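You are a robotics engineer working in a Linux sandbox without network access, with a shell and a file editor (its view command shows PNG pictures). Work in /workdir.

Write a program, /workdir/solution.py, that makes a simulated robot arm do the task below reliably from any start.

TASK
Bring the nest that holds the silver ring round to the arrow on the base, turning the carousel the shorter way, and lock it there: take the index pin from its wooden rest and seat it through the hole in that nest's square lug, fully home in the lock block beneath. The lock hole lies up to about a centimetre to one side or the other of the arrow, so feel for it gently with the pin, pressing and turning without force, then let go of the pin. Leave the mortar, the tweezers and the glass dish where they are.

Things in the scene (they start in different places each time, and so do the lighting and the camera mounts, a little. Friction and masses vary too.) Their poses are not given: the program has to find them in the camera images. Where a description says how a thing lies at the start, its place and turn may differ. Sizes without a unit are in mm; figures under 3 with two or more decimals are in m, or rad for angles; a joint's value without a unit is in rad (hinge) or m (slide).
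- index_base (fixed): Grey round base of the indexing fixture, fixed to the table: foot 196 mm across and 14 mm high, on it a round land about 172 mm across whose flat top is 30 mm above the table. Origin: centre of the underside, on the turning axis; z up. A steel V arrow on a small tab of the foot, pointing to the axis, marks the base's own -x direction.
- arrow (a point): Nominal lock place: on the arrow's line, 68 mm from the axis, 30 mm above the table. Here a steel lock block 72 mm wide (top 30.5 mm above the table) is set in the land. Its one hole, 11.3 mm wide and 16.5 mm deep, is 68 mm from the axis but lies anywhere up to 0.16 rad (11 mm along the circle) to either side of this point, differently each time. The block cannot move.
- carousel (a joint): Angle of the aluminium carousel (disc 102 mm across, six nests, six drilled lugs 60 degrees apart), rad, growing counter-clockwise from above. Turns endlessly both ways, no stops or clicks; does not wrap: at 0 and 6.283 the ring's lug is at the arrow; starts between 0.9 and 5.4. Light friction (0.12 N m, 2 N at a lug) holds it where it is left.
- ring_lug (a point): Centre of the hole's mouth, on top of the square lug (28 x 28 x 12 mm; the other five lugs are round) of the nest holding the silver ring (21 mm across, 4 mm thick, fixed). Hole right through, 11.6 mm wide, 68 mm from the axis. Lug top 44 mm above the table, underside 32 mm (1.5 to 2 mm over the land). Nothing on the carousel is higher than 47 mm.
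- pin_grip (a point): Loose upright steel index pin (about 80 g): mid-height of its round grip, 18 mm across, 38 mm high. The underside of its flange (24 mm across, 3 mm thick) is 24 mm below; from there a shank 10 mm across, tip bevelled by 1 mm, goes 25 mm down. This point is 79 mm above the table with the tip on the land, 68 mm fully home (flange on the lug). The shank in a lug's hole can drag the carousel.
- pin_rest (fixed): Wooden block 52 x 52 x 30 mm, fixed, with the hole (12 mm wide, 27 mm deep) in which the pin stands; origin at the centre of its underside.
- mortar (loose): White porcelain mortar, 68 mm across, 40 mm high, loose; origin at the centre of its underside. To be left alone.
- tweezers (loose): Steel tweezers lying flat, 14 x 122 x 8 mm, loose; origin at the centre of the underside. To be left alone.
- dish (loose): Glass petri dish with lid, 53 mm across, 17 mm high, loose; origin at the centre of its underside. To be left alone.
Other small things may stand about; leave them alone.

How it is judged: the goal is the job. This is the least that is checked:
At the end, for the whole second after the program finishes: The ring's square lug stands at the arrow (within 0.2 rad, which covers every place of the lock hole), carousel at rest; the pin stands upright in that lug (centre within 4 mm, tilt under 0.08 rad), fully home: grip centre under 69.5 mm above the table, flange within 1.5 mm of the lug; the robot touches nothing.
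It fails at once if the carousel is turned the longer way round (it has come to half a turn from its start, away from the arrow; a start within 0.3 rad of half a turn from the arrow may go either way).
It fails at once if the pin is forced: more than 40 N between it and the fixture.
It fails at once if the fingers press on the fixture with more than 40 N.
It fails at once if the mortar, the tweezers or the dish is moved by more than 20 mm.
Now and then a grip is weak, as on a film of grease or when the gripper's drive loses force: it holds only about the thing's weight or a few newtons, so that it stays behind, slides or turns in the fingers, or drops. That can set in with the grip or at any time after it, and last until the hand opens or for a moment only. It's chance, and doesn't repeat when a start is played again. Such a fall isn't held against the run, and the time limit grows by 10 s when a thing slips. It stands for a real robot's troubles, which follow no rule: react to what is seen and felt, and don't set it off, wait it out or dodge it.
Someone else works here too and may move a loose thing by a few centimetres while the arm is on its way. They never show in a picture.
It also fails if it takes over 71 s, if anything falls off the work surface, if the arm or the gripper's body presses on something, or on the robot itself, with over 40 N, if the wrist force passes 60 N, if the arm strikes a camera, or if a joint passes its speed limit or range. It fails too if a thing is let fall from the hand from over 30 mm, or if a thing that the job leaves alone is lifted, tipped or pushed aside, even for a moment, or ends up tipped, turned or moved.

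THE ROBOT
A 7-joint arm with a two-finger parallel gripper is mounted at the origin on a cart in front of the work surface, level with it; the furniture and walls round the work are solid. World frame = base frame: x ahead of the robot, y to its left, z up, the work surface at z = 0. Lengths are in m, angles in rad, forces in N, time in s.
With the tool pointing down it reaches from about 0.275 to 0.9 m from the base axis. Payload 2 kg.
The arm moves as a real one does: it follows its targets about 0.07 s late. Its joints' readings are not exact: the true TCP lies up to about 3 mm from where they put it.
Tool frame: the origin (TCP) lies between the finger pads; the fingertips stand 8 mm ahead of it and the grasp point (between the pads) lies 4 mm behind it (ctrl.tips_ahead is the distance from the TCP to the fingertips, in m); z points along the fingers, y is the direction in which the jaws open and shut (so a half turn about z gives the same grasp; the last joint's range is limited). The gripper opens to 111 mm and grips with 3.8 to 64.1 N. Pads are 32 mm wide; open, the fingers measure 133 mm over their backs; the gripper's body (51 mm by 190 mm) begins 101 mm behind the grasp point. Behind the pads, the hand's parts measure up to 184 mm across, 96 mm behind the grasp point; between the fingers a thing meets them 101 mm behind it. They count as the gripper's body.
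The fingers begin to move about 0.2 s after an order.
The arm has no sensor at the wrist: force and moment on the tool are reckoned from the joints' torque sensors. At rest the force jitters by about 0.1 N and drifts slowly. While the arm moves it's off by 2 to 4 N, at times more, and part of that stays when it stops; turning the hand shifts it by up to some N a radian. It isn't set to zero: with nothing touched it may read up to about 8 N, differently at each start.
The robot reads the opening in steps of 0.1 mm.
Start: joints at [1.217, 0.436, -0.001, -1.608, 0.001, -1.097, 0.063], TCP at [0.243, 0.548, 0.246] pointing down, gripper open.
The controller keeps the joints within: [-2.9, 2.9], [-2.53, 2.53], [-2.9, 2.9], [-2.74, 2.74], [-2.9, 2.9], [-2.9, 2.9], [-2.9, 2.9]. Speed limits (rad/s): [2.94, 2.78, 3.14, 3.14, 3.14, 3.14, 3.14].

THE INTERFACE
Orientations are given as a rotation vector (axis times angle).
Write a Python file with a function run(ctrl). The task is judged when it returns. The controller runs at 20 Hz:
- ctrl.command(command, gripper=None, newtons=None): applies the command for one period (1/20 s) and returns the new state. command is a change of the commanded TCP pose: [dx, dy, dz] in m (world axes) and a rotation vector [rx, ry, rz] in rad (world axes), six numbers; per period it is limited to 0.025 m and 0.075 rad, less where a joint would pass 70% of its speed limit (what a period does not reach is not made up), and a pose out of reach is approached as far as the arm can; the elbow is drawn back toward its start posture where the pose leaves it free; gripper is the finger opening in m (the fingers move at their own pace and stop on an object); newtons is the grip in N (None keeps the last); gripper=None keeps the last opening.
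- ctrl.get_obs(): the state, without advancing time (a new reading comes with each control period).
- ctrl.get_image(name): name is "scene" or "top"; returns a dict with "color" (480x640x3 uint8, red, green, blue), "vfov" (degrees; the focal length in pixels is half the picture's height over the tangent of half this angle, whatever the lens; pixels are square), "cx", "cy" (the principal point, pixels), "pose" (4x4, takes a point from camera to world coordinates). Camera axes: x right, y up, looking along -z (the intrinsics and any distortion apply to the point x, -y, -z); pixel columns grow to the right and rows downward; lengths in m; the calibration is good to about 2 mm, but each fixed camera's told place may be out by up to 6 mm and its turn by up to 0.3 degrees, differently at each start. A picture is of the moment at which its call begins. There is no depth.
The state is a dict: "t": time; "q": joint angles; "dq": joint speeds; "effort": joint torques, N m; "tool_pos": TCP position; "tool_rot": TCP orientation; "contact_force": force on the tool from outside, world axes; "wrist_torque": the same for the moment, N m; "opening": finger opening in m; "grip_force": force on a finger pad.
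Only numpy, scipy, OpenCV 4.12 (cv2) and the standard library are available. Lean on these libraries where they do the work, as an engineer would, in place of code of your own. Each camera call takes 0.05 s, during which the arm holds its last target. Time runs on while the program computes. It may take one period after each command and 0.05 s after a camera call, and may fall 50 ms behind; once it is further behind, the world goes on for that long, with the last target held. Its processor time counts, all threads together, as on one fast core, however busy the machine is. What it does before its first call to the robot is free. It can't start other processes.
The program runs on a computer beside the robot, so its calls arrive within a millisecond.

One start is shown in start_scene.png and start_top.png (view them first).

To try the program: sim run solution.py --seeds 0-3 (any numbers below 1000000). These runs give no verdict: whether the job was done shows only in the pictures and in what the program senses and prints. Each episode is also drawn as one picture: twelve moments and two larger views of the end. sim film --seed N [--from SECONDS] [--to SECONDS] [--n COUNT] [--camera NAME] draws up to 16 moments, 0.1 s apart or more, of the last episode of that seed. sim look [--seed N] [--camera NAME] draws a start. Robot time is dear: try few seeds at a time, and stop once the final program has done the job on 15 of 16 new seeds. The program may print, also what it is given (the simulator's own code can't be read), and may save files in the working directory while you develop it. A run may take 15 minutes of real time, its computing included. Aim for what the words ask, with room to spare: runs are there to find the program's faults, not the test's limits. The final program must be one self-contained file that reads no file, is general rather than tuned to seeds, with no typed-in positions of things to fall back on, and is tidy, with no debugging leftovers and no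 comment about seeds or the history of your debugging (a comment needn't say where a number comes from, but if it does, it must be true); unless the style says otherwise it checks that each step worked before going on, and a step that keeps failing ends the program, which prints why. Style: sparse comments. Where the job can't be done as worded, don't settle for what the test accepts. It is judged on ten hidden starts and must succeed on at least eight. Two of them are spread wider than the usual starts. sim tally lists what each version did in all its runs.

View /workdir/start_scene.png

View /workdir/start_top.png

```bash
cd /workdir; ls -la; sim --help; nproc; python3 -c "import matplotlib; print('mpl')"
```

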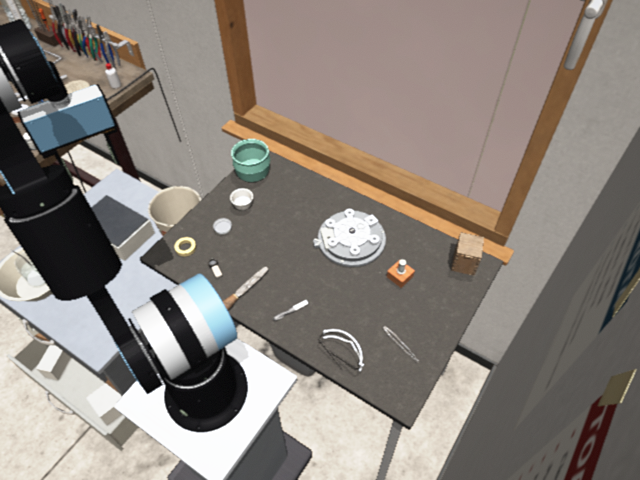

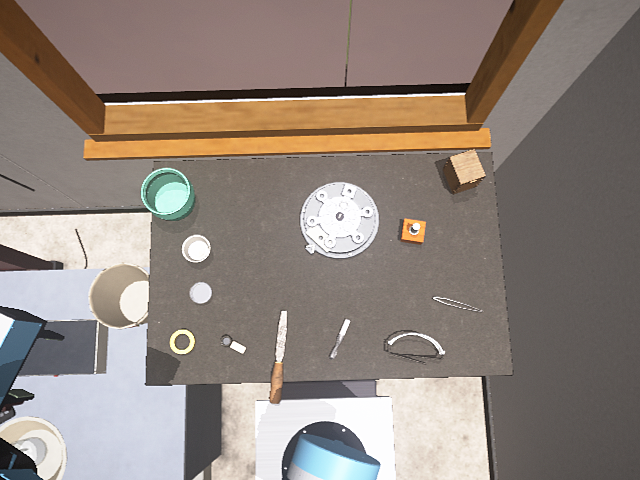

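```text
total 856
drwxr-xr-x  3 agent agent   4096 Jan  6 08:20 .
drwxr-xr-x 23 root  root    4096 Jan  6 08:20 ..
drwxr-xr-x  2 agent agent   4096 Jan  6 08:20 pics
-rw-r--r--  1 agent agent 423073 Jan  1  1970 start_scene.png
-rw-r--r--  1 agent agent 437323 Jan  1  1970 start_top.png
usage: sim [-h] {run,look,film,tally} ...

positional arguments:
  {run,look,film,tally}

options:
  -h, --help            show this help message and exit
4
Traceback (most recent call last):
  File "<string>", line 1, in <module>
    import matplotlib; print('mpl')
    ^^^^^^^^^^^^^^^^^
ModuleNotFoundError: No module named 'matplotlib'
```

```bash
cd /workdir; sim run --help; sim look --help; sim film --help; ls pics; python3 -c "
import cv2
a=cv2.imread('start_top.png')[170:270,290:440];b=cv2.imread('start_scene.png')[195:295,290:440]
import numpy as np
cv2.imwrite('z.png',cv2.resize(np.vstack([a,b]),None,fx=7,fy=7,interpolation=cv2.INTER_CUBIC))"
```

View /workdir/z.png

```text
usage: sim run [-h] [--seeds SEEDS] [--film] program

positional arguments:
  program

options:
  -h, --help     show this help message and exit
  --seeds SEEDS
  --film
usage: sim look [-h] [--seed SEED] [--camera CAMERA]

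options:
  -h, --help       show this help message and exit
  --seed SEED
  --camera CAMERA
usage: sim film [-h] [--seed SEED] [--from START] [--to STOP] [--n N]
                [--camera CAMERA]

options:
  -h, --help       show this help message and exit
  --seed SEED
  --from START
  --to STOP
  --n N
  --camera CAMERA
```

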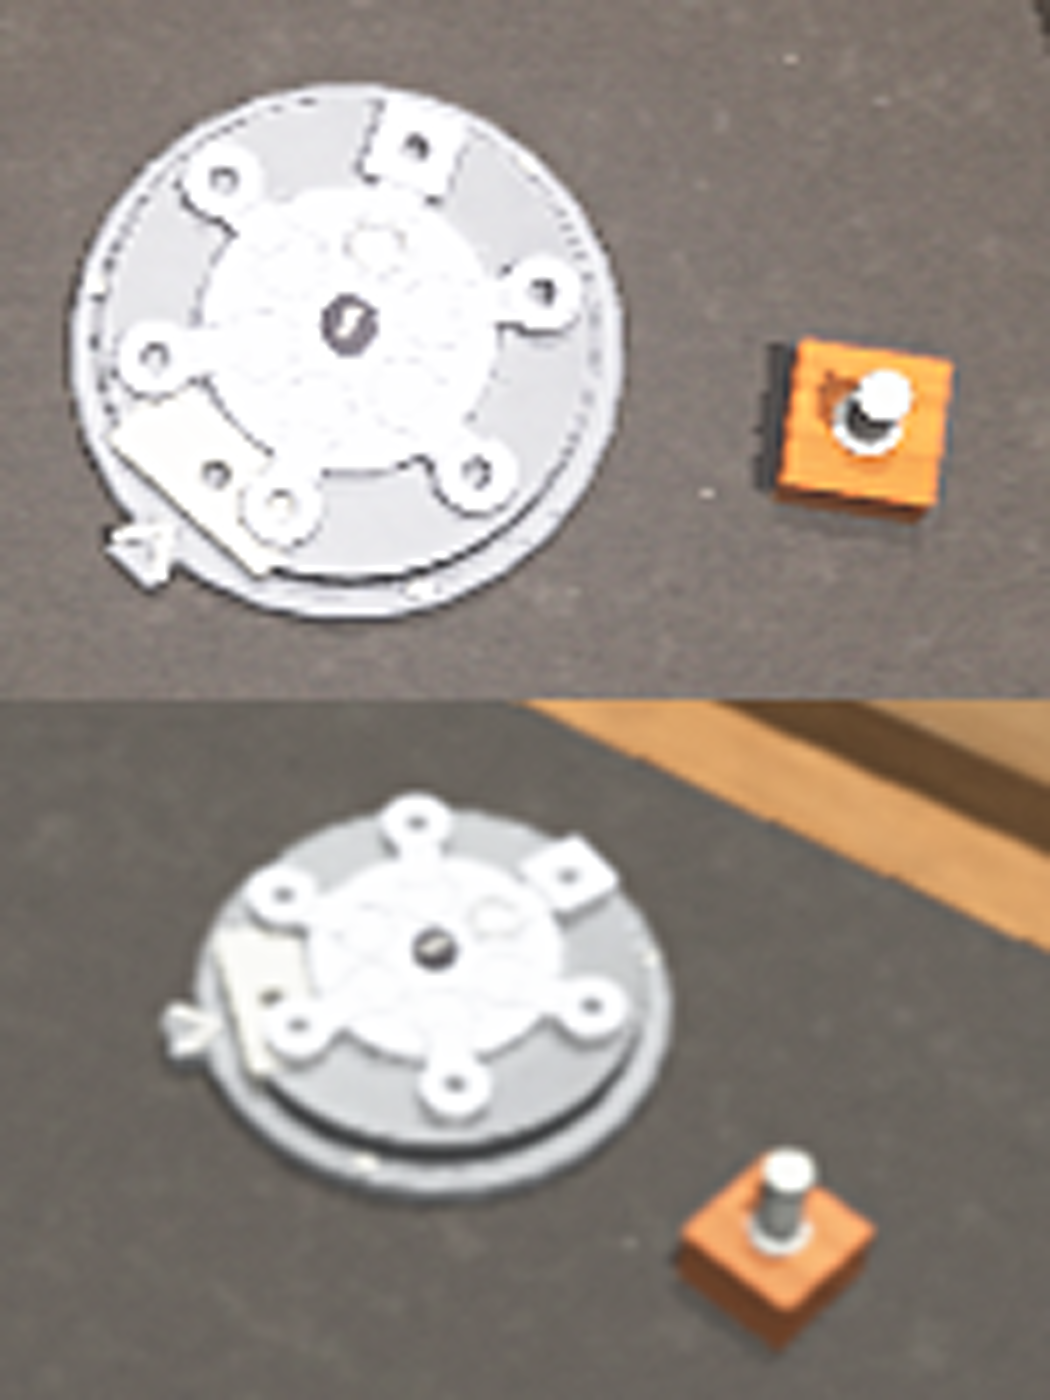

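```bash
cd /workdir; mkdir -p data; cat > grab.py <<'E'
import pickle,time,os
def run(ctrl):
    o=ctrl.get_obs()
    d={'obs':o,'top':[ctrl.get_image('top') for _ in range(2)],'scene':[ctrl.get_image('scene') for _ in range(2)]}
    pickle.dump(d,open('data/g_%d.pkl'%time.time_ns(),'wb'))
    print(o, ctrl.tips_ahead,[a for a in dir(ctrl) if a[0]!='_'])
    for c in('top','scene'): print({k:v for k,v in d[c][0].items() if k!='color'})
E
time sim run grab.py --seeds 0-1; time sim look --seed 2 --camera top; ls pics data; sim tally
```

```text
seed 0: ran (1.5 s)
  peaks (forces smoothed over 0.04 s; joint_speed as a share of its limit): {'wrist_N': 0.02, 'joint_speed': 0.0}
  printed:
    {'t': 0.0, 'q': array([ 1.21739722e+00,  4.36969772e-01, -1.12703199e-03, -1.60900122e+00,
            7.23240795e-04, -1.09712743e+00,  6.30051928e-02]), 'dq': array([-1.07186859e-03, -2.97991886e-04, -6.42344881e-04, -5.12693430e-05,
            3.51463904e-04,  1.62568724e-03,  2.33522488e-04]), 'effort': array([  0.64918665, -42.01891339,  -1.92331167,  14.01992984,
            -0.45700436,  -1.01267921,  -0.17138866]), 'tool_pos': array([0.24318018, 0.54799532, 0.24576129]), 'tool_rot': array([ 2.63315823e+00,  1.71209546e+00, -2.05272637e-03]), 'contact_force': array([ 2.18695564,  2.96394476, -4.88554604]), 'wrist_torque': array([ 0.35260829, -0.55082303, -0.1777151 ]), 'grip_force': 0.0, 'opening': 0.11114199999999999} 0.008 ['MotionError', 'command', 'get_image', 'get_obs', 'tips_ahead']
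    {'vfov': 46.667674872972505, 'cx': 324.0295495399315, 'cy': 243.37670756543793, 'pose': array([[-4.22878317e-03,  9.77282068e-01, -2.11900628e-01,
             2.36277979e-01],
           [-9.99990499e-01, -3.90853539e-03,  1.93015684e-03,
             4.43277562e-03],
           [ 1.05808656e-03,  2.11906777e-01,  9.77289312e-01,
             1.35673749e+00],
           [ 0.00000000e+00,  0.00000000e+00,  0.00000000e+00,
             1.00000000e+00]])}
    {'vfov': 48.280546321360376, 'cx': 322.07673548199926, 'cy': 237.45339036605887, 'pose': array([[ 0.52367496,  0.67603652, -0.51840057, -0.26963484],
           [-0.85162679,  0.39950506, -0.33930445, -0.52259797],
           [-0.02227855,  0.61916906,  0.78494162,  1.20754951],
           [ 0.        ,  0.        ,  0.        ,  1.        ]])}
seed 1: ran (1.5 s)
  peaks (forces smoothed over 0.04 s; joint_speed as a share of its limit): {'wrist_N': 0.02, 'joint_speed': 0.0}
  printed:
    {'t': 0.0, 'q': array([ 1.21740060e+00,  4.36972868e-01, -1.13174307e-03, -1.60900458e+00,
            7.24195071e-04, -1.09711849e+00,  6.29985157e-02]), 'dq': array([-9.30986758e-04,  5.97975208e-05,  1.19573222e-03,  7.82180656e-04,
            4.72397817e-04,  8.94400553e-04,  5.09535672e-04]), 'effort': array([  1.16513792, -39.54196122,  -0.87856758,  15.69923394,
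            -0.77706722,   0.66655249,  -0.20743989]), 'tool_pos': array([0.24318074, 0.54799581, 0.24575839]), 'tool_rot': array([ 2.63315412e+00,  1.71210280e+00, -2.04852894e-03]), 'contact_force': array([ 0.09896967, -3.70927886, -1.28364625]), 'wrist_torque': array([-0.17199809,  0.06128204, -0.20894937]), 'grip_force': 0.0, 'opening': 0.11114199999999999} 0.008 ['MotionError', 'command', 'get_image', 'get_obs', 'tips_ahead']
    {'vfov': 46.667674872972505, 'cx': 324.0295495399315, 'cy': 243.37670756543793, 'pose': array([[-0.01898196,  0.98197015, -0.18808061,  0.23605421],
           [-0.99981504, -0.01806115,  0.00660852, -0.00625782],
           [ 0.00309241,  0.18817126,  0.98213136,  1.35225374],
           [ 0.        ,  0.        ,  0.        ,  1.        ]])}
    {'vfov': 48.280546321360376, 'cx': 322.07673548199926, 'cy': 237.45339036605887, 'pose': array([[ 0.53935838,  0.65627689, -0.52762978, -0.25346373],
           [-0.84206909,  0.41775105, -0.34117987, -0.50421314],
           [-0.00349057,  0.62831895,  0.77794801,  1.21021866],
           [ 0.        ,  0.        ,  0.        ,  1.        ]])}
2 run
picture: /workdir/pics/look_1.png
data:
g_1799223711873871376.pkl
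g_1799223711976247531.pkl

pics:
look_1.png
version 1, grab.py: 2 runs, on seeds 0-1; peak wrist force 0 N, highest fall 0 mm, largest shift of a thing to be left alone 0 mm
The program as it stands hasn't run.

real	0m12.706s
user	0m0.036s
sys	0m0.000s

real	0m3.955s
user	0m0.027s
sys	0m0.008s
```

```bash
cd /workdir; sed -i '/print/d' grab.py; sim run grab.py --seeds 2-15 | grep -c ran; cat > mont.py <<'E'
import pickle,glob,cv2,numpy as np
D=[pickle.load(open(f,'rb')) for f in sorted(glob.glob('data/g_*'))]
for c in('top','scene'):
    I=[d[c][0]['color'][120:420,120:540,::-1] for d in D]
    cv2.imwrite('m_%s.png'%c,np.vstack([np.hstack(I[i:i+4]) for i in range(0,16,4)]))
for d in D: print([np.std(d[c][0]['color'].astype(float)-d[c][1]['color']).round(2) for c in('top','scene')],d['top'][0]['pose'][:3,3].round(3),d['scene'][0]['pose'][:3,3].round(3),d['top'][0]['vfov'])
E
python3 mont.py
```

View /workdir/m_top.png

View /workdir/m_scene.png

```text
14
[np.float64(1.59), np.float64(1.03)] [ 0.236 -0.006  1.352] [-0.253 -0.504  1.21 ] 46.667674872972505
[np.float64(1.54), np.float64(0.98)] [0.236 0.004 1.357] [-0.27  -0.523  1.208] 46.667674872972505
[np.float64(1.58), np.float64(1.04)] [ 0.222 -0.014  1.381] [-0.274 -0.523  1.216] 46.667674872972505
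[np.float64(1.57), np.float64(1.04)] [ 0.238 -0.014  1.376] [-0.265 -0.511  1.22 ] 46.667674872972505
[np.float64(1.6), np.float64(1.01)] [ 0.238 -0.008  1.349] [-0.258 -0.5    1.232] 46.667674872972505
[np.float64(1.61), np.float64(1.08)] [ 0.213 -0.008  1.379] [-0.263 -0.495  1.209] 46.667674872972505
[np.float64(1.6), np.float64(1.01)] [ 0.22  -0.027  1.38 ] [-0.252 -0.495  1.233] 46.667674872972505
[np.float64(1.6), np.float64(1.03)] [0.237 0.003 1.349] [-0.284 -0.516  1.205] 46.667674872972505
[np.float64(1.61), np.float64(1.05)] [ 0.21  -0.013  1.376] [-0.273 -0.49   1.208] 46.667674872972505
[np.float64(1.58), np.float64(1.01)] [ 2.120e-01 -1.000e-03  1.371e+00] [-0.285 -0.503  1.228] 46.667674872972505
[np.float64(1.57), np.float64(0.98)] [ 0.225 -0.012  1.383] [-0.283 -0.501  1.206] 46.667674872972505
[np.float64(1.57), np.float64(1.01)] [ 0.214 -0.009  1.35 ] [-0.282 -0.499  1.228] 46.667674872972505
[np.float64(1.57), np.float64(1.04)] [ 0.236 -0.022  1.359] [-0.265 -0.505  1.21 ] 46.667674872972505
[np.float64(1.61), np.float64(1.06)] [ 0.217 -0.016  1.382] [-0.253 -0.507  1.223] 46.667674872972505
[np.float64(1.56), np.float64(0.99)] [ 0.212 -0.012  1.35 ] [-0.264 -0.507  1.206] 46.667674872972505
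[np.float64(1.59), np.float64(1.06)] [ 0.216 -0.023  1.349] [-0.288 -0.509  1.205] 46.667674872972505
```

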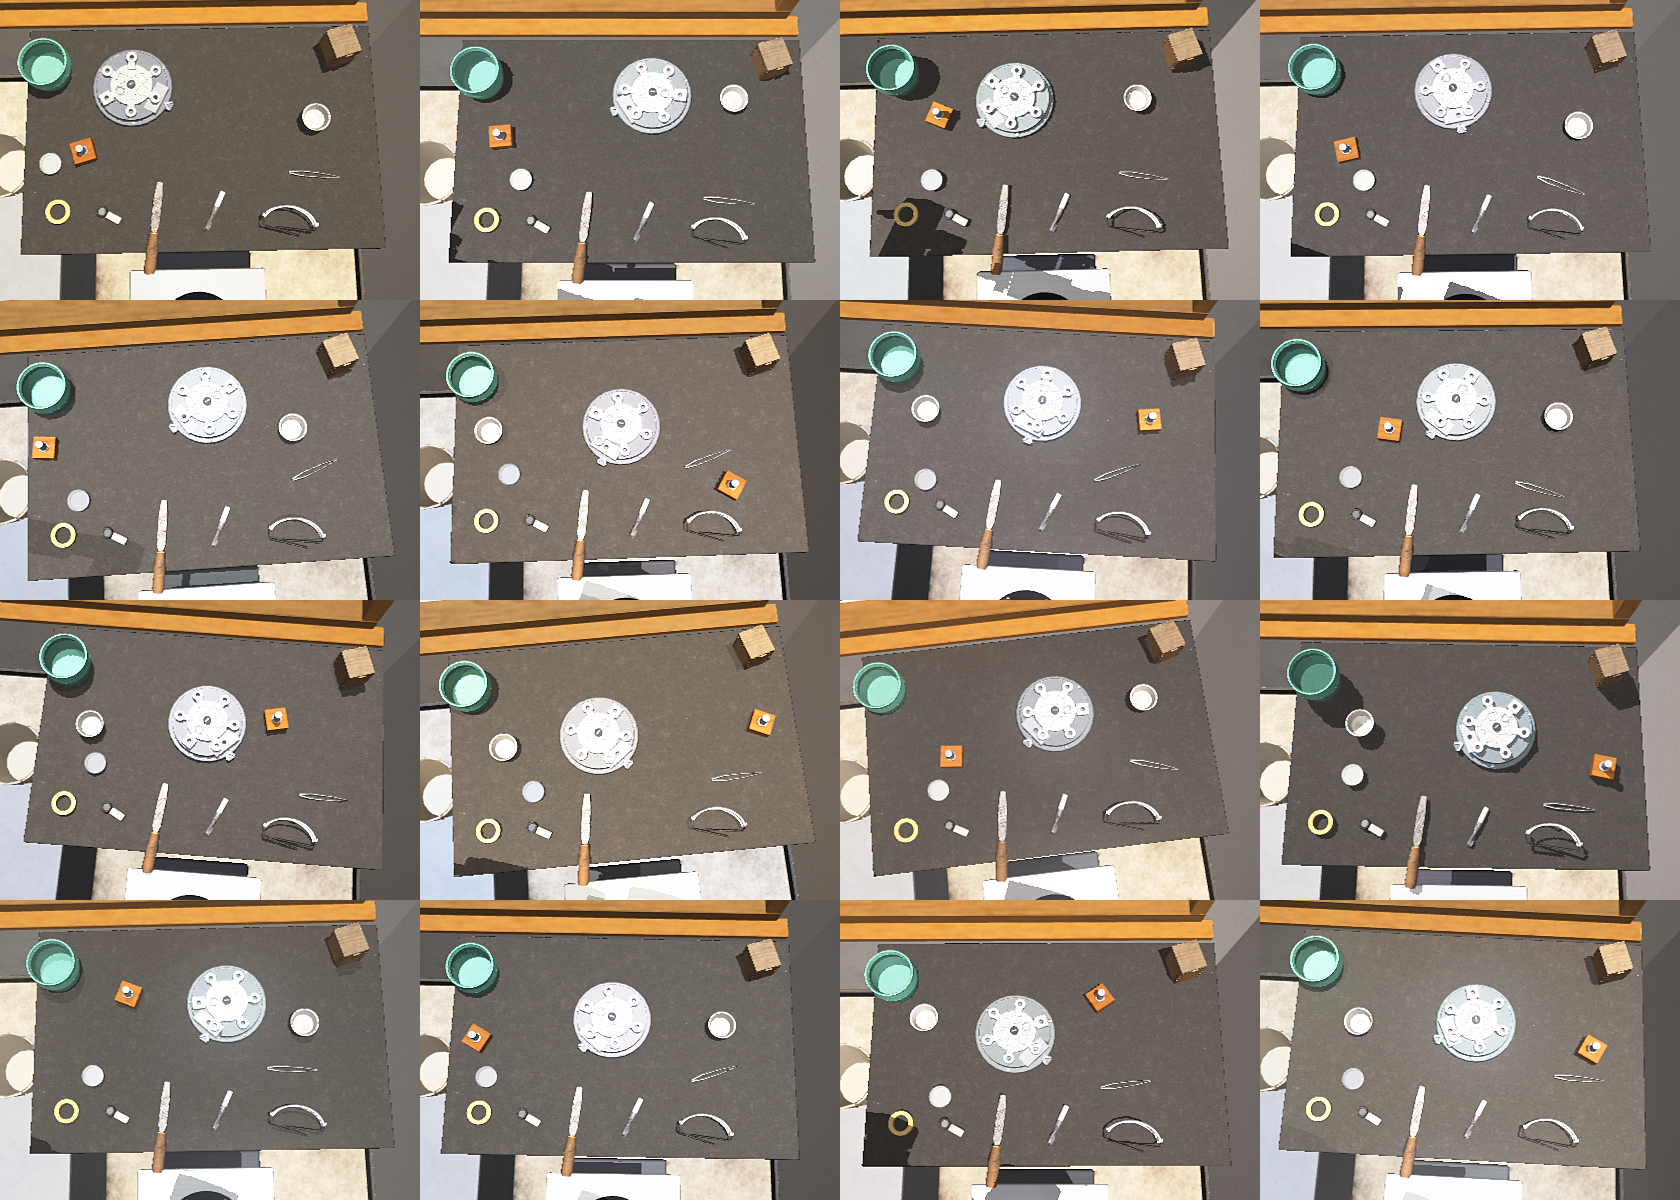

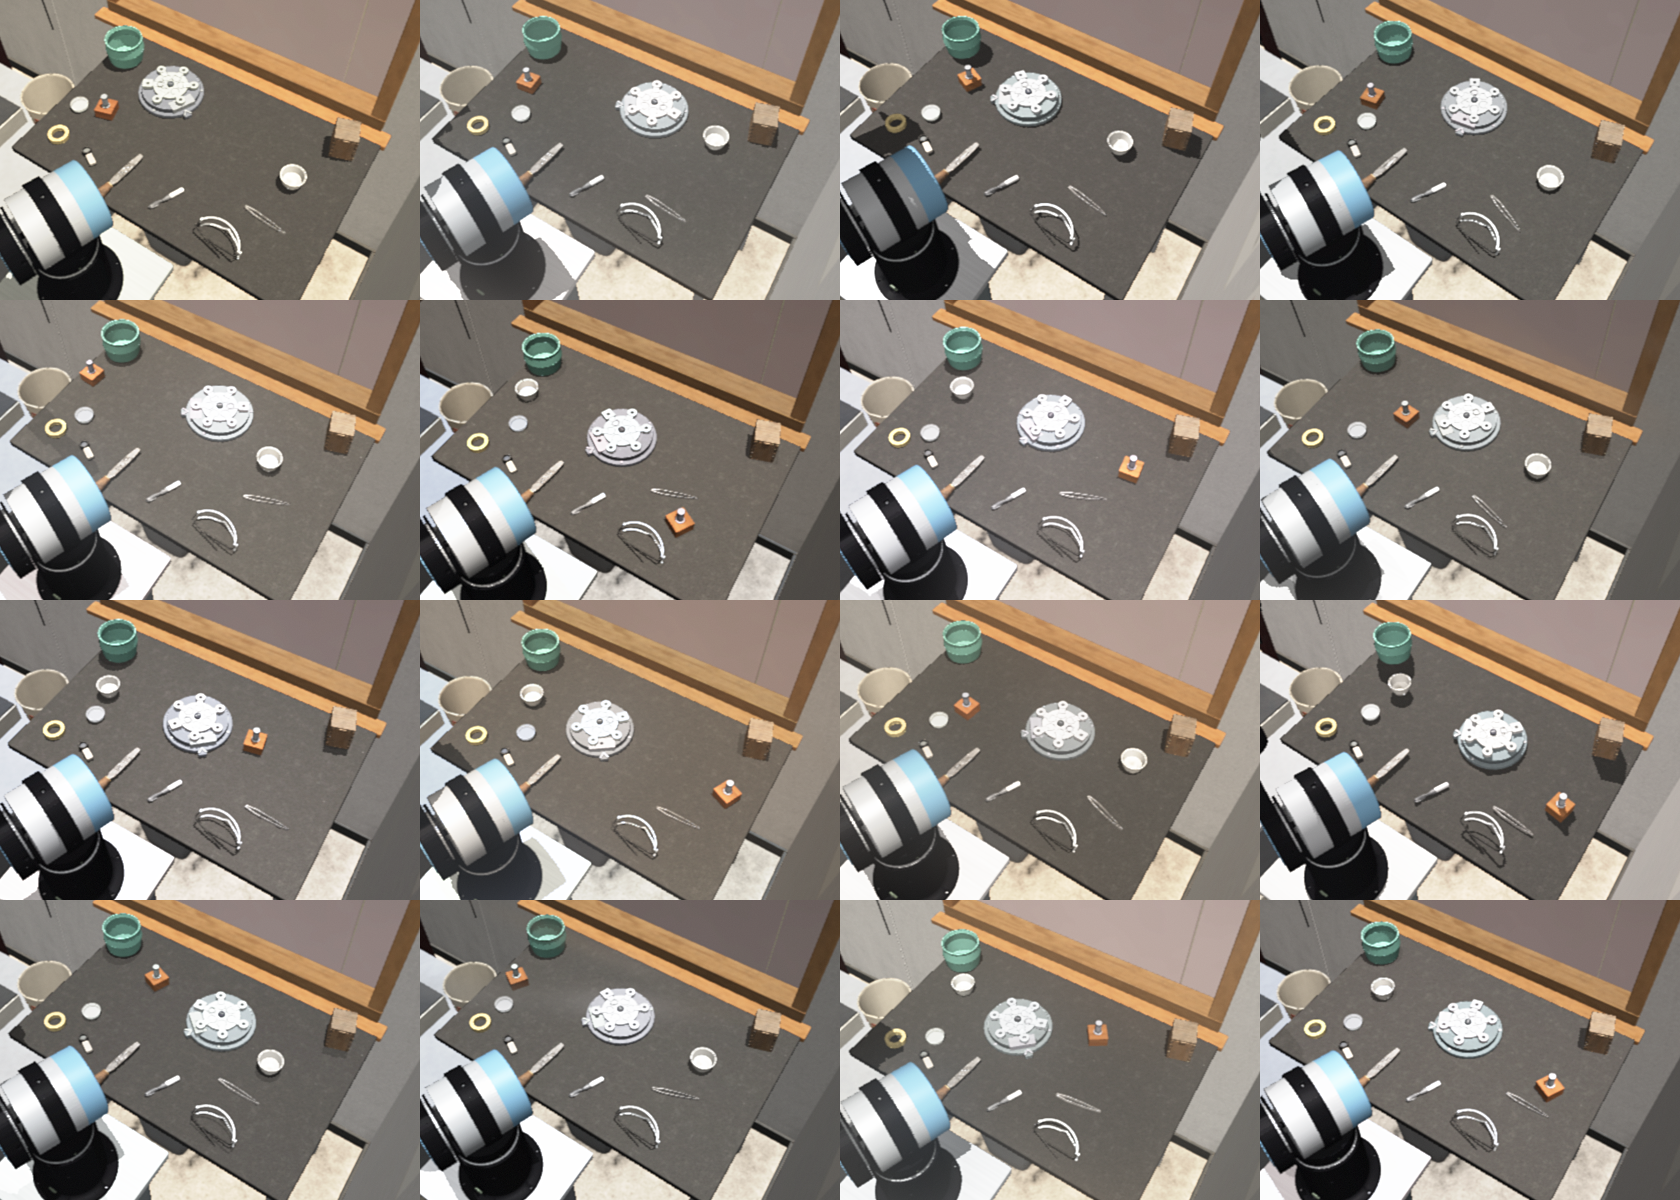

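```bash
cd /workdir; cat > vis0.py <<'E'
import pickle,glob,cv2,numpy as np
D=[pickle.load(open(f,'rb')) for f in sorted(glob.glob('data/g_*'))]
def proj(c,P):
    q=(P-c['pose'][:3,3])@c['pose'][:3,:3]; f=240/np.tan(np.radians(c['vfov'])/2)
    return np.stack([c['cx']+f*q[...,0]/-q[...,2],c['cy']-f*q[...,1]/-q[...,2]],-1)
def rect(c,x,y,z,h,s):
    g=np.arange(-h,h,s); P=np.stack(np.broadcast_arrays(x-g[:,None],y-g[None],z),-1)
    u=proj(c,P).astype('f4'); return cv2.remap(c['color'],u[...,0],u[...,1],cv2.INTER_CUBIC)
if __name__=='__main__':
  T=[];S=[];PP=[]
  for d in D:
    c=d['top'][0]; r=rect(c,.55,0,.02,.5,.002); g=(r.min(2)>110).astype('f4')
    k=np.zeros((121,121),'f4');cv2.circle(k,(60,60),58,-1,-1);cv2.circle(k,(60,60),49,1,-1)
    _,_,_,(j,i)=cv2.minMaxLoc(cv2.filter2D(g,-1,k)); x=.55+.5-.002*i;y=.5-.002*j
    h=cv2.cvtColor(r,cv2.COLOR_RGB2HSV); o=((h[...,0]<22)&(h[...,1]>130)&(h[...,2]>140)).astype('f4')
    k=-np.ones((45,45),'f4');cv2.circle(k,(22,22),15,1,-1)
    _,_,_,(j,i)=cv2.minMaxLoc(cv2.filter2D(o,-1,k)); px=.55+.5-.002*i;py=.5-.002*j
    print(round(x,3),round(y,3),round(px,3),round(py,3))
    T.append(rect(c,x,y,.044,.13,.0006)[...,::-1]);S.append(rect(d['scene'][0],x,y,.044,.13,.0006)[...,::-1])
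    PP.append(np.hstack([rect(d[n][0],px,py,.03,.06,.0006)[...,::-1] for n in('top','scene')]))
  for n,I in(('t',T),('s',S),('p',PP)): cv2.imwrite('r_%s.png'%n,np.vstack([np.hstack(I[i:i+4]) for i in range(0,16,4)]))
E
python3 vis0.py
```

View /workdir/r_t.png

View /workdir/r_s.png

View /workdir/r_p.png

```text
0.586 0.16 0.43 0.28
0.6 -0.066 0.498 0.306
0.574 0.064 0.782 -0.416
0.592 0.016 0.446 0.282
0.578 -0.03 0.498 0.372
0.512 -0.006 0.356 -0.27
0.236 0.5 0.53 -0.282
0.56 -0.014 0.494 0.148
0.522 0.0 0.546 -0.174
0.498 0.044 0.492 -0.364
0.534 -0.06 0.456 0.208
0.512 -0.084 0.426 -0.344
0.55 -0.058 0.58 0.186
0.528 0.014 0.476 0.352
0.504 0.068 0.596 -0.142
0.234 0.5 0.468 -0.314
```

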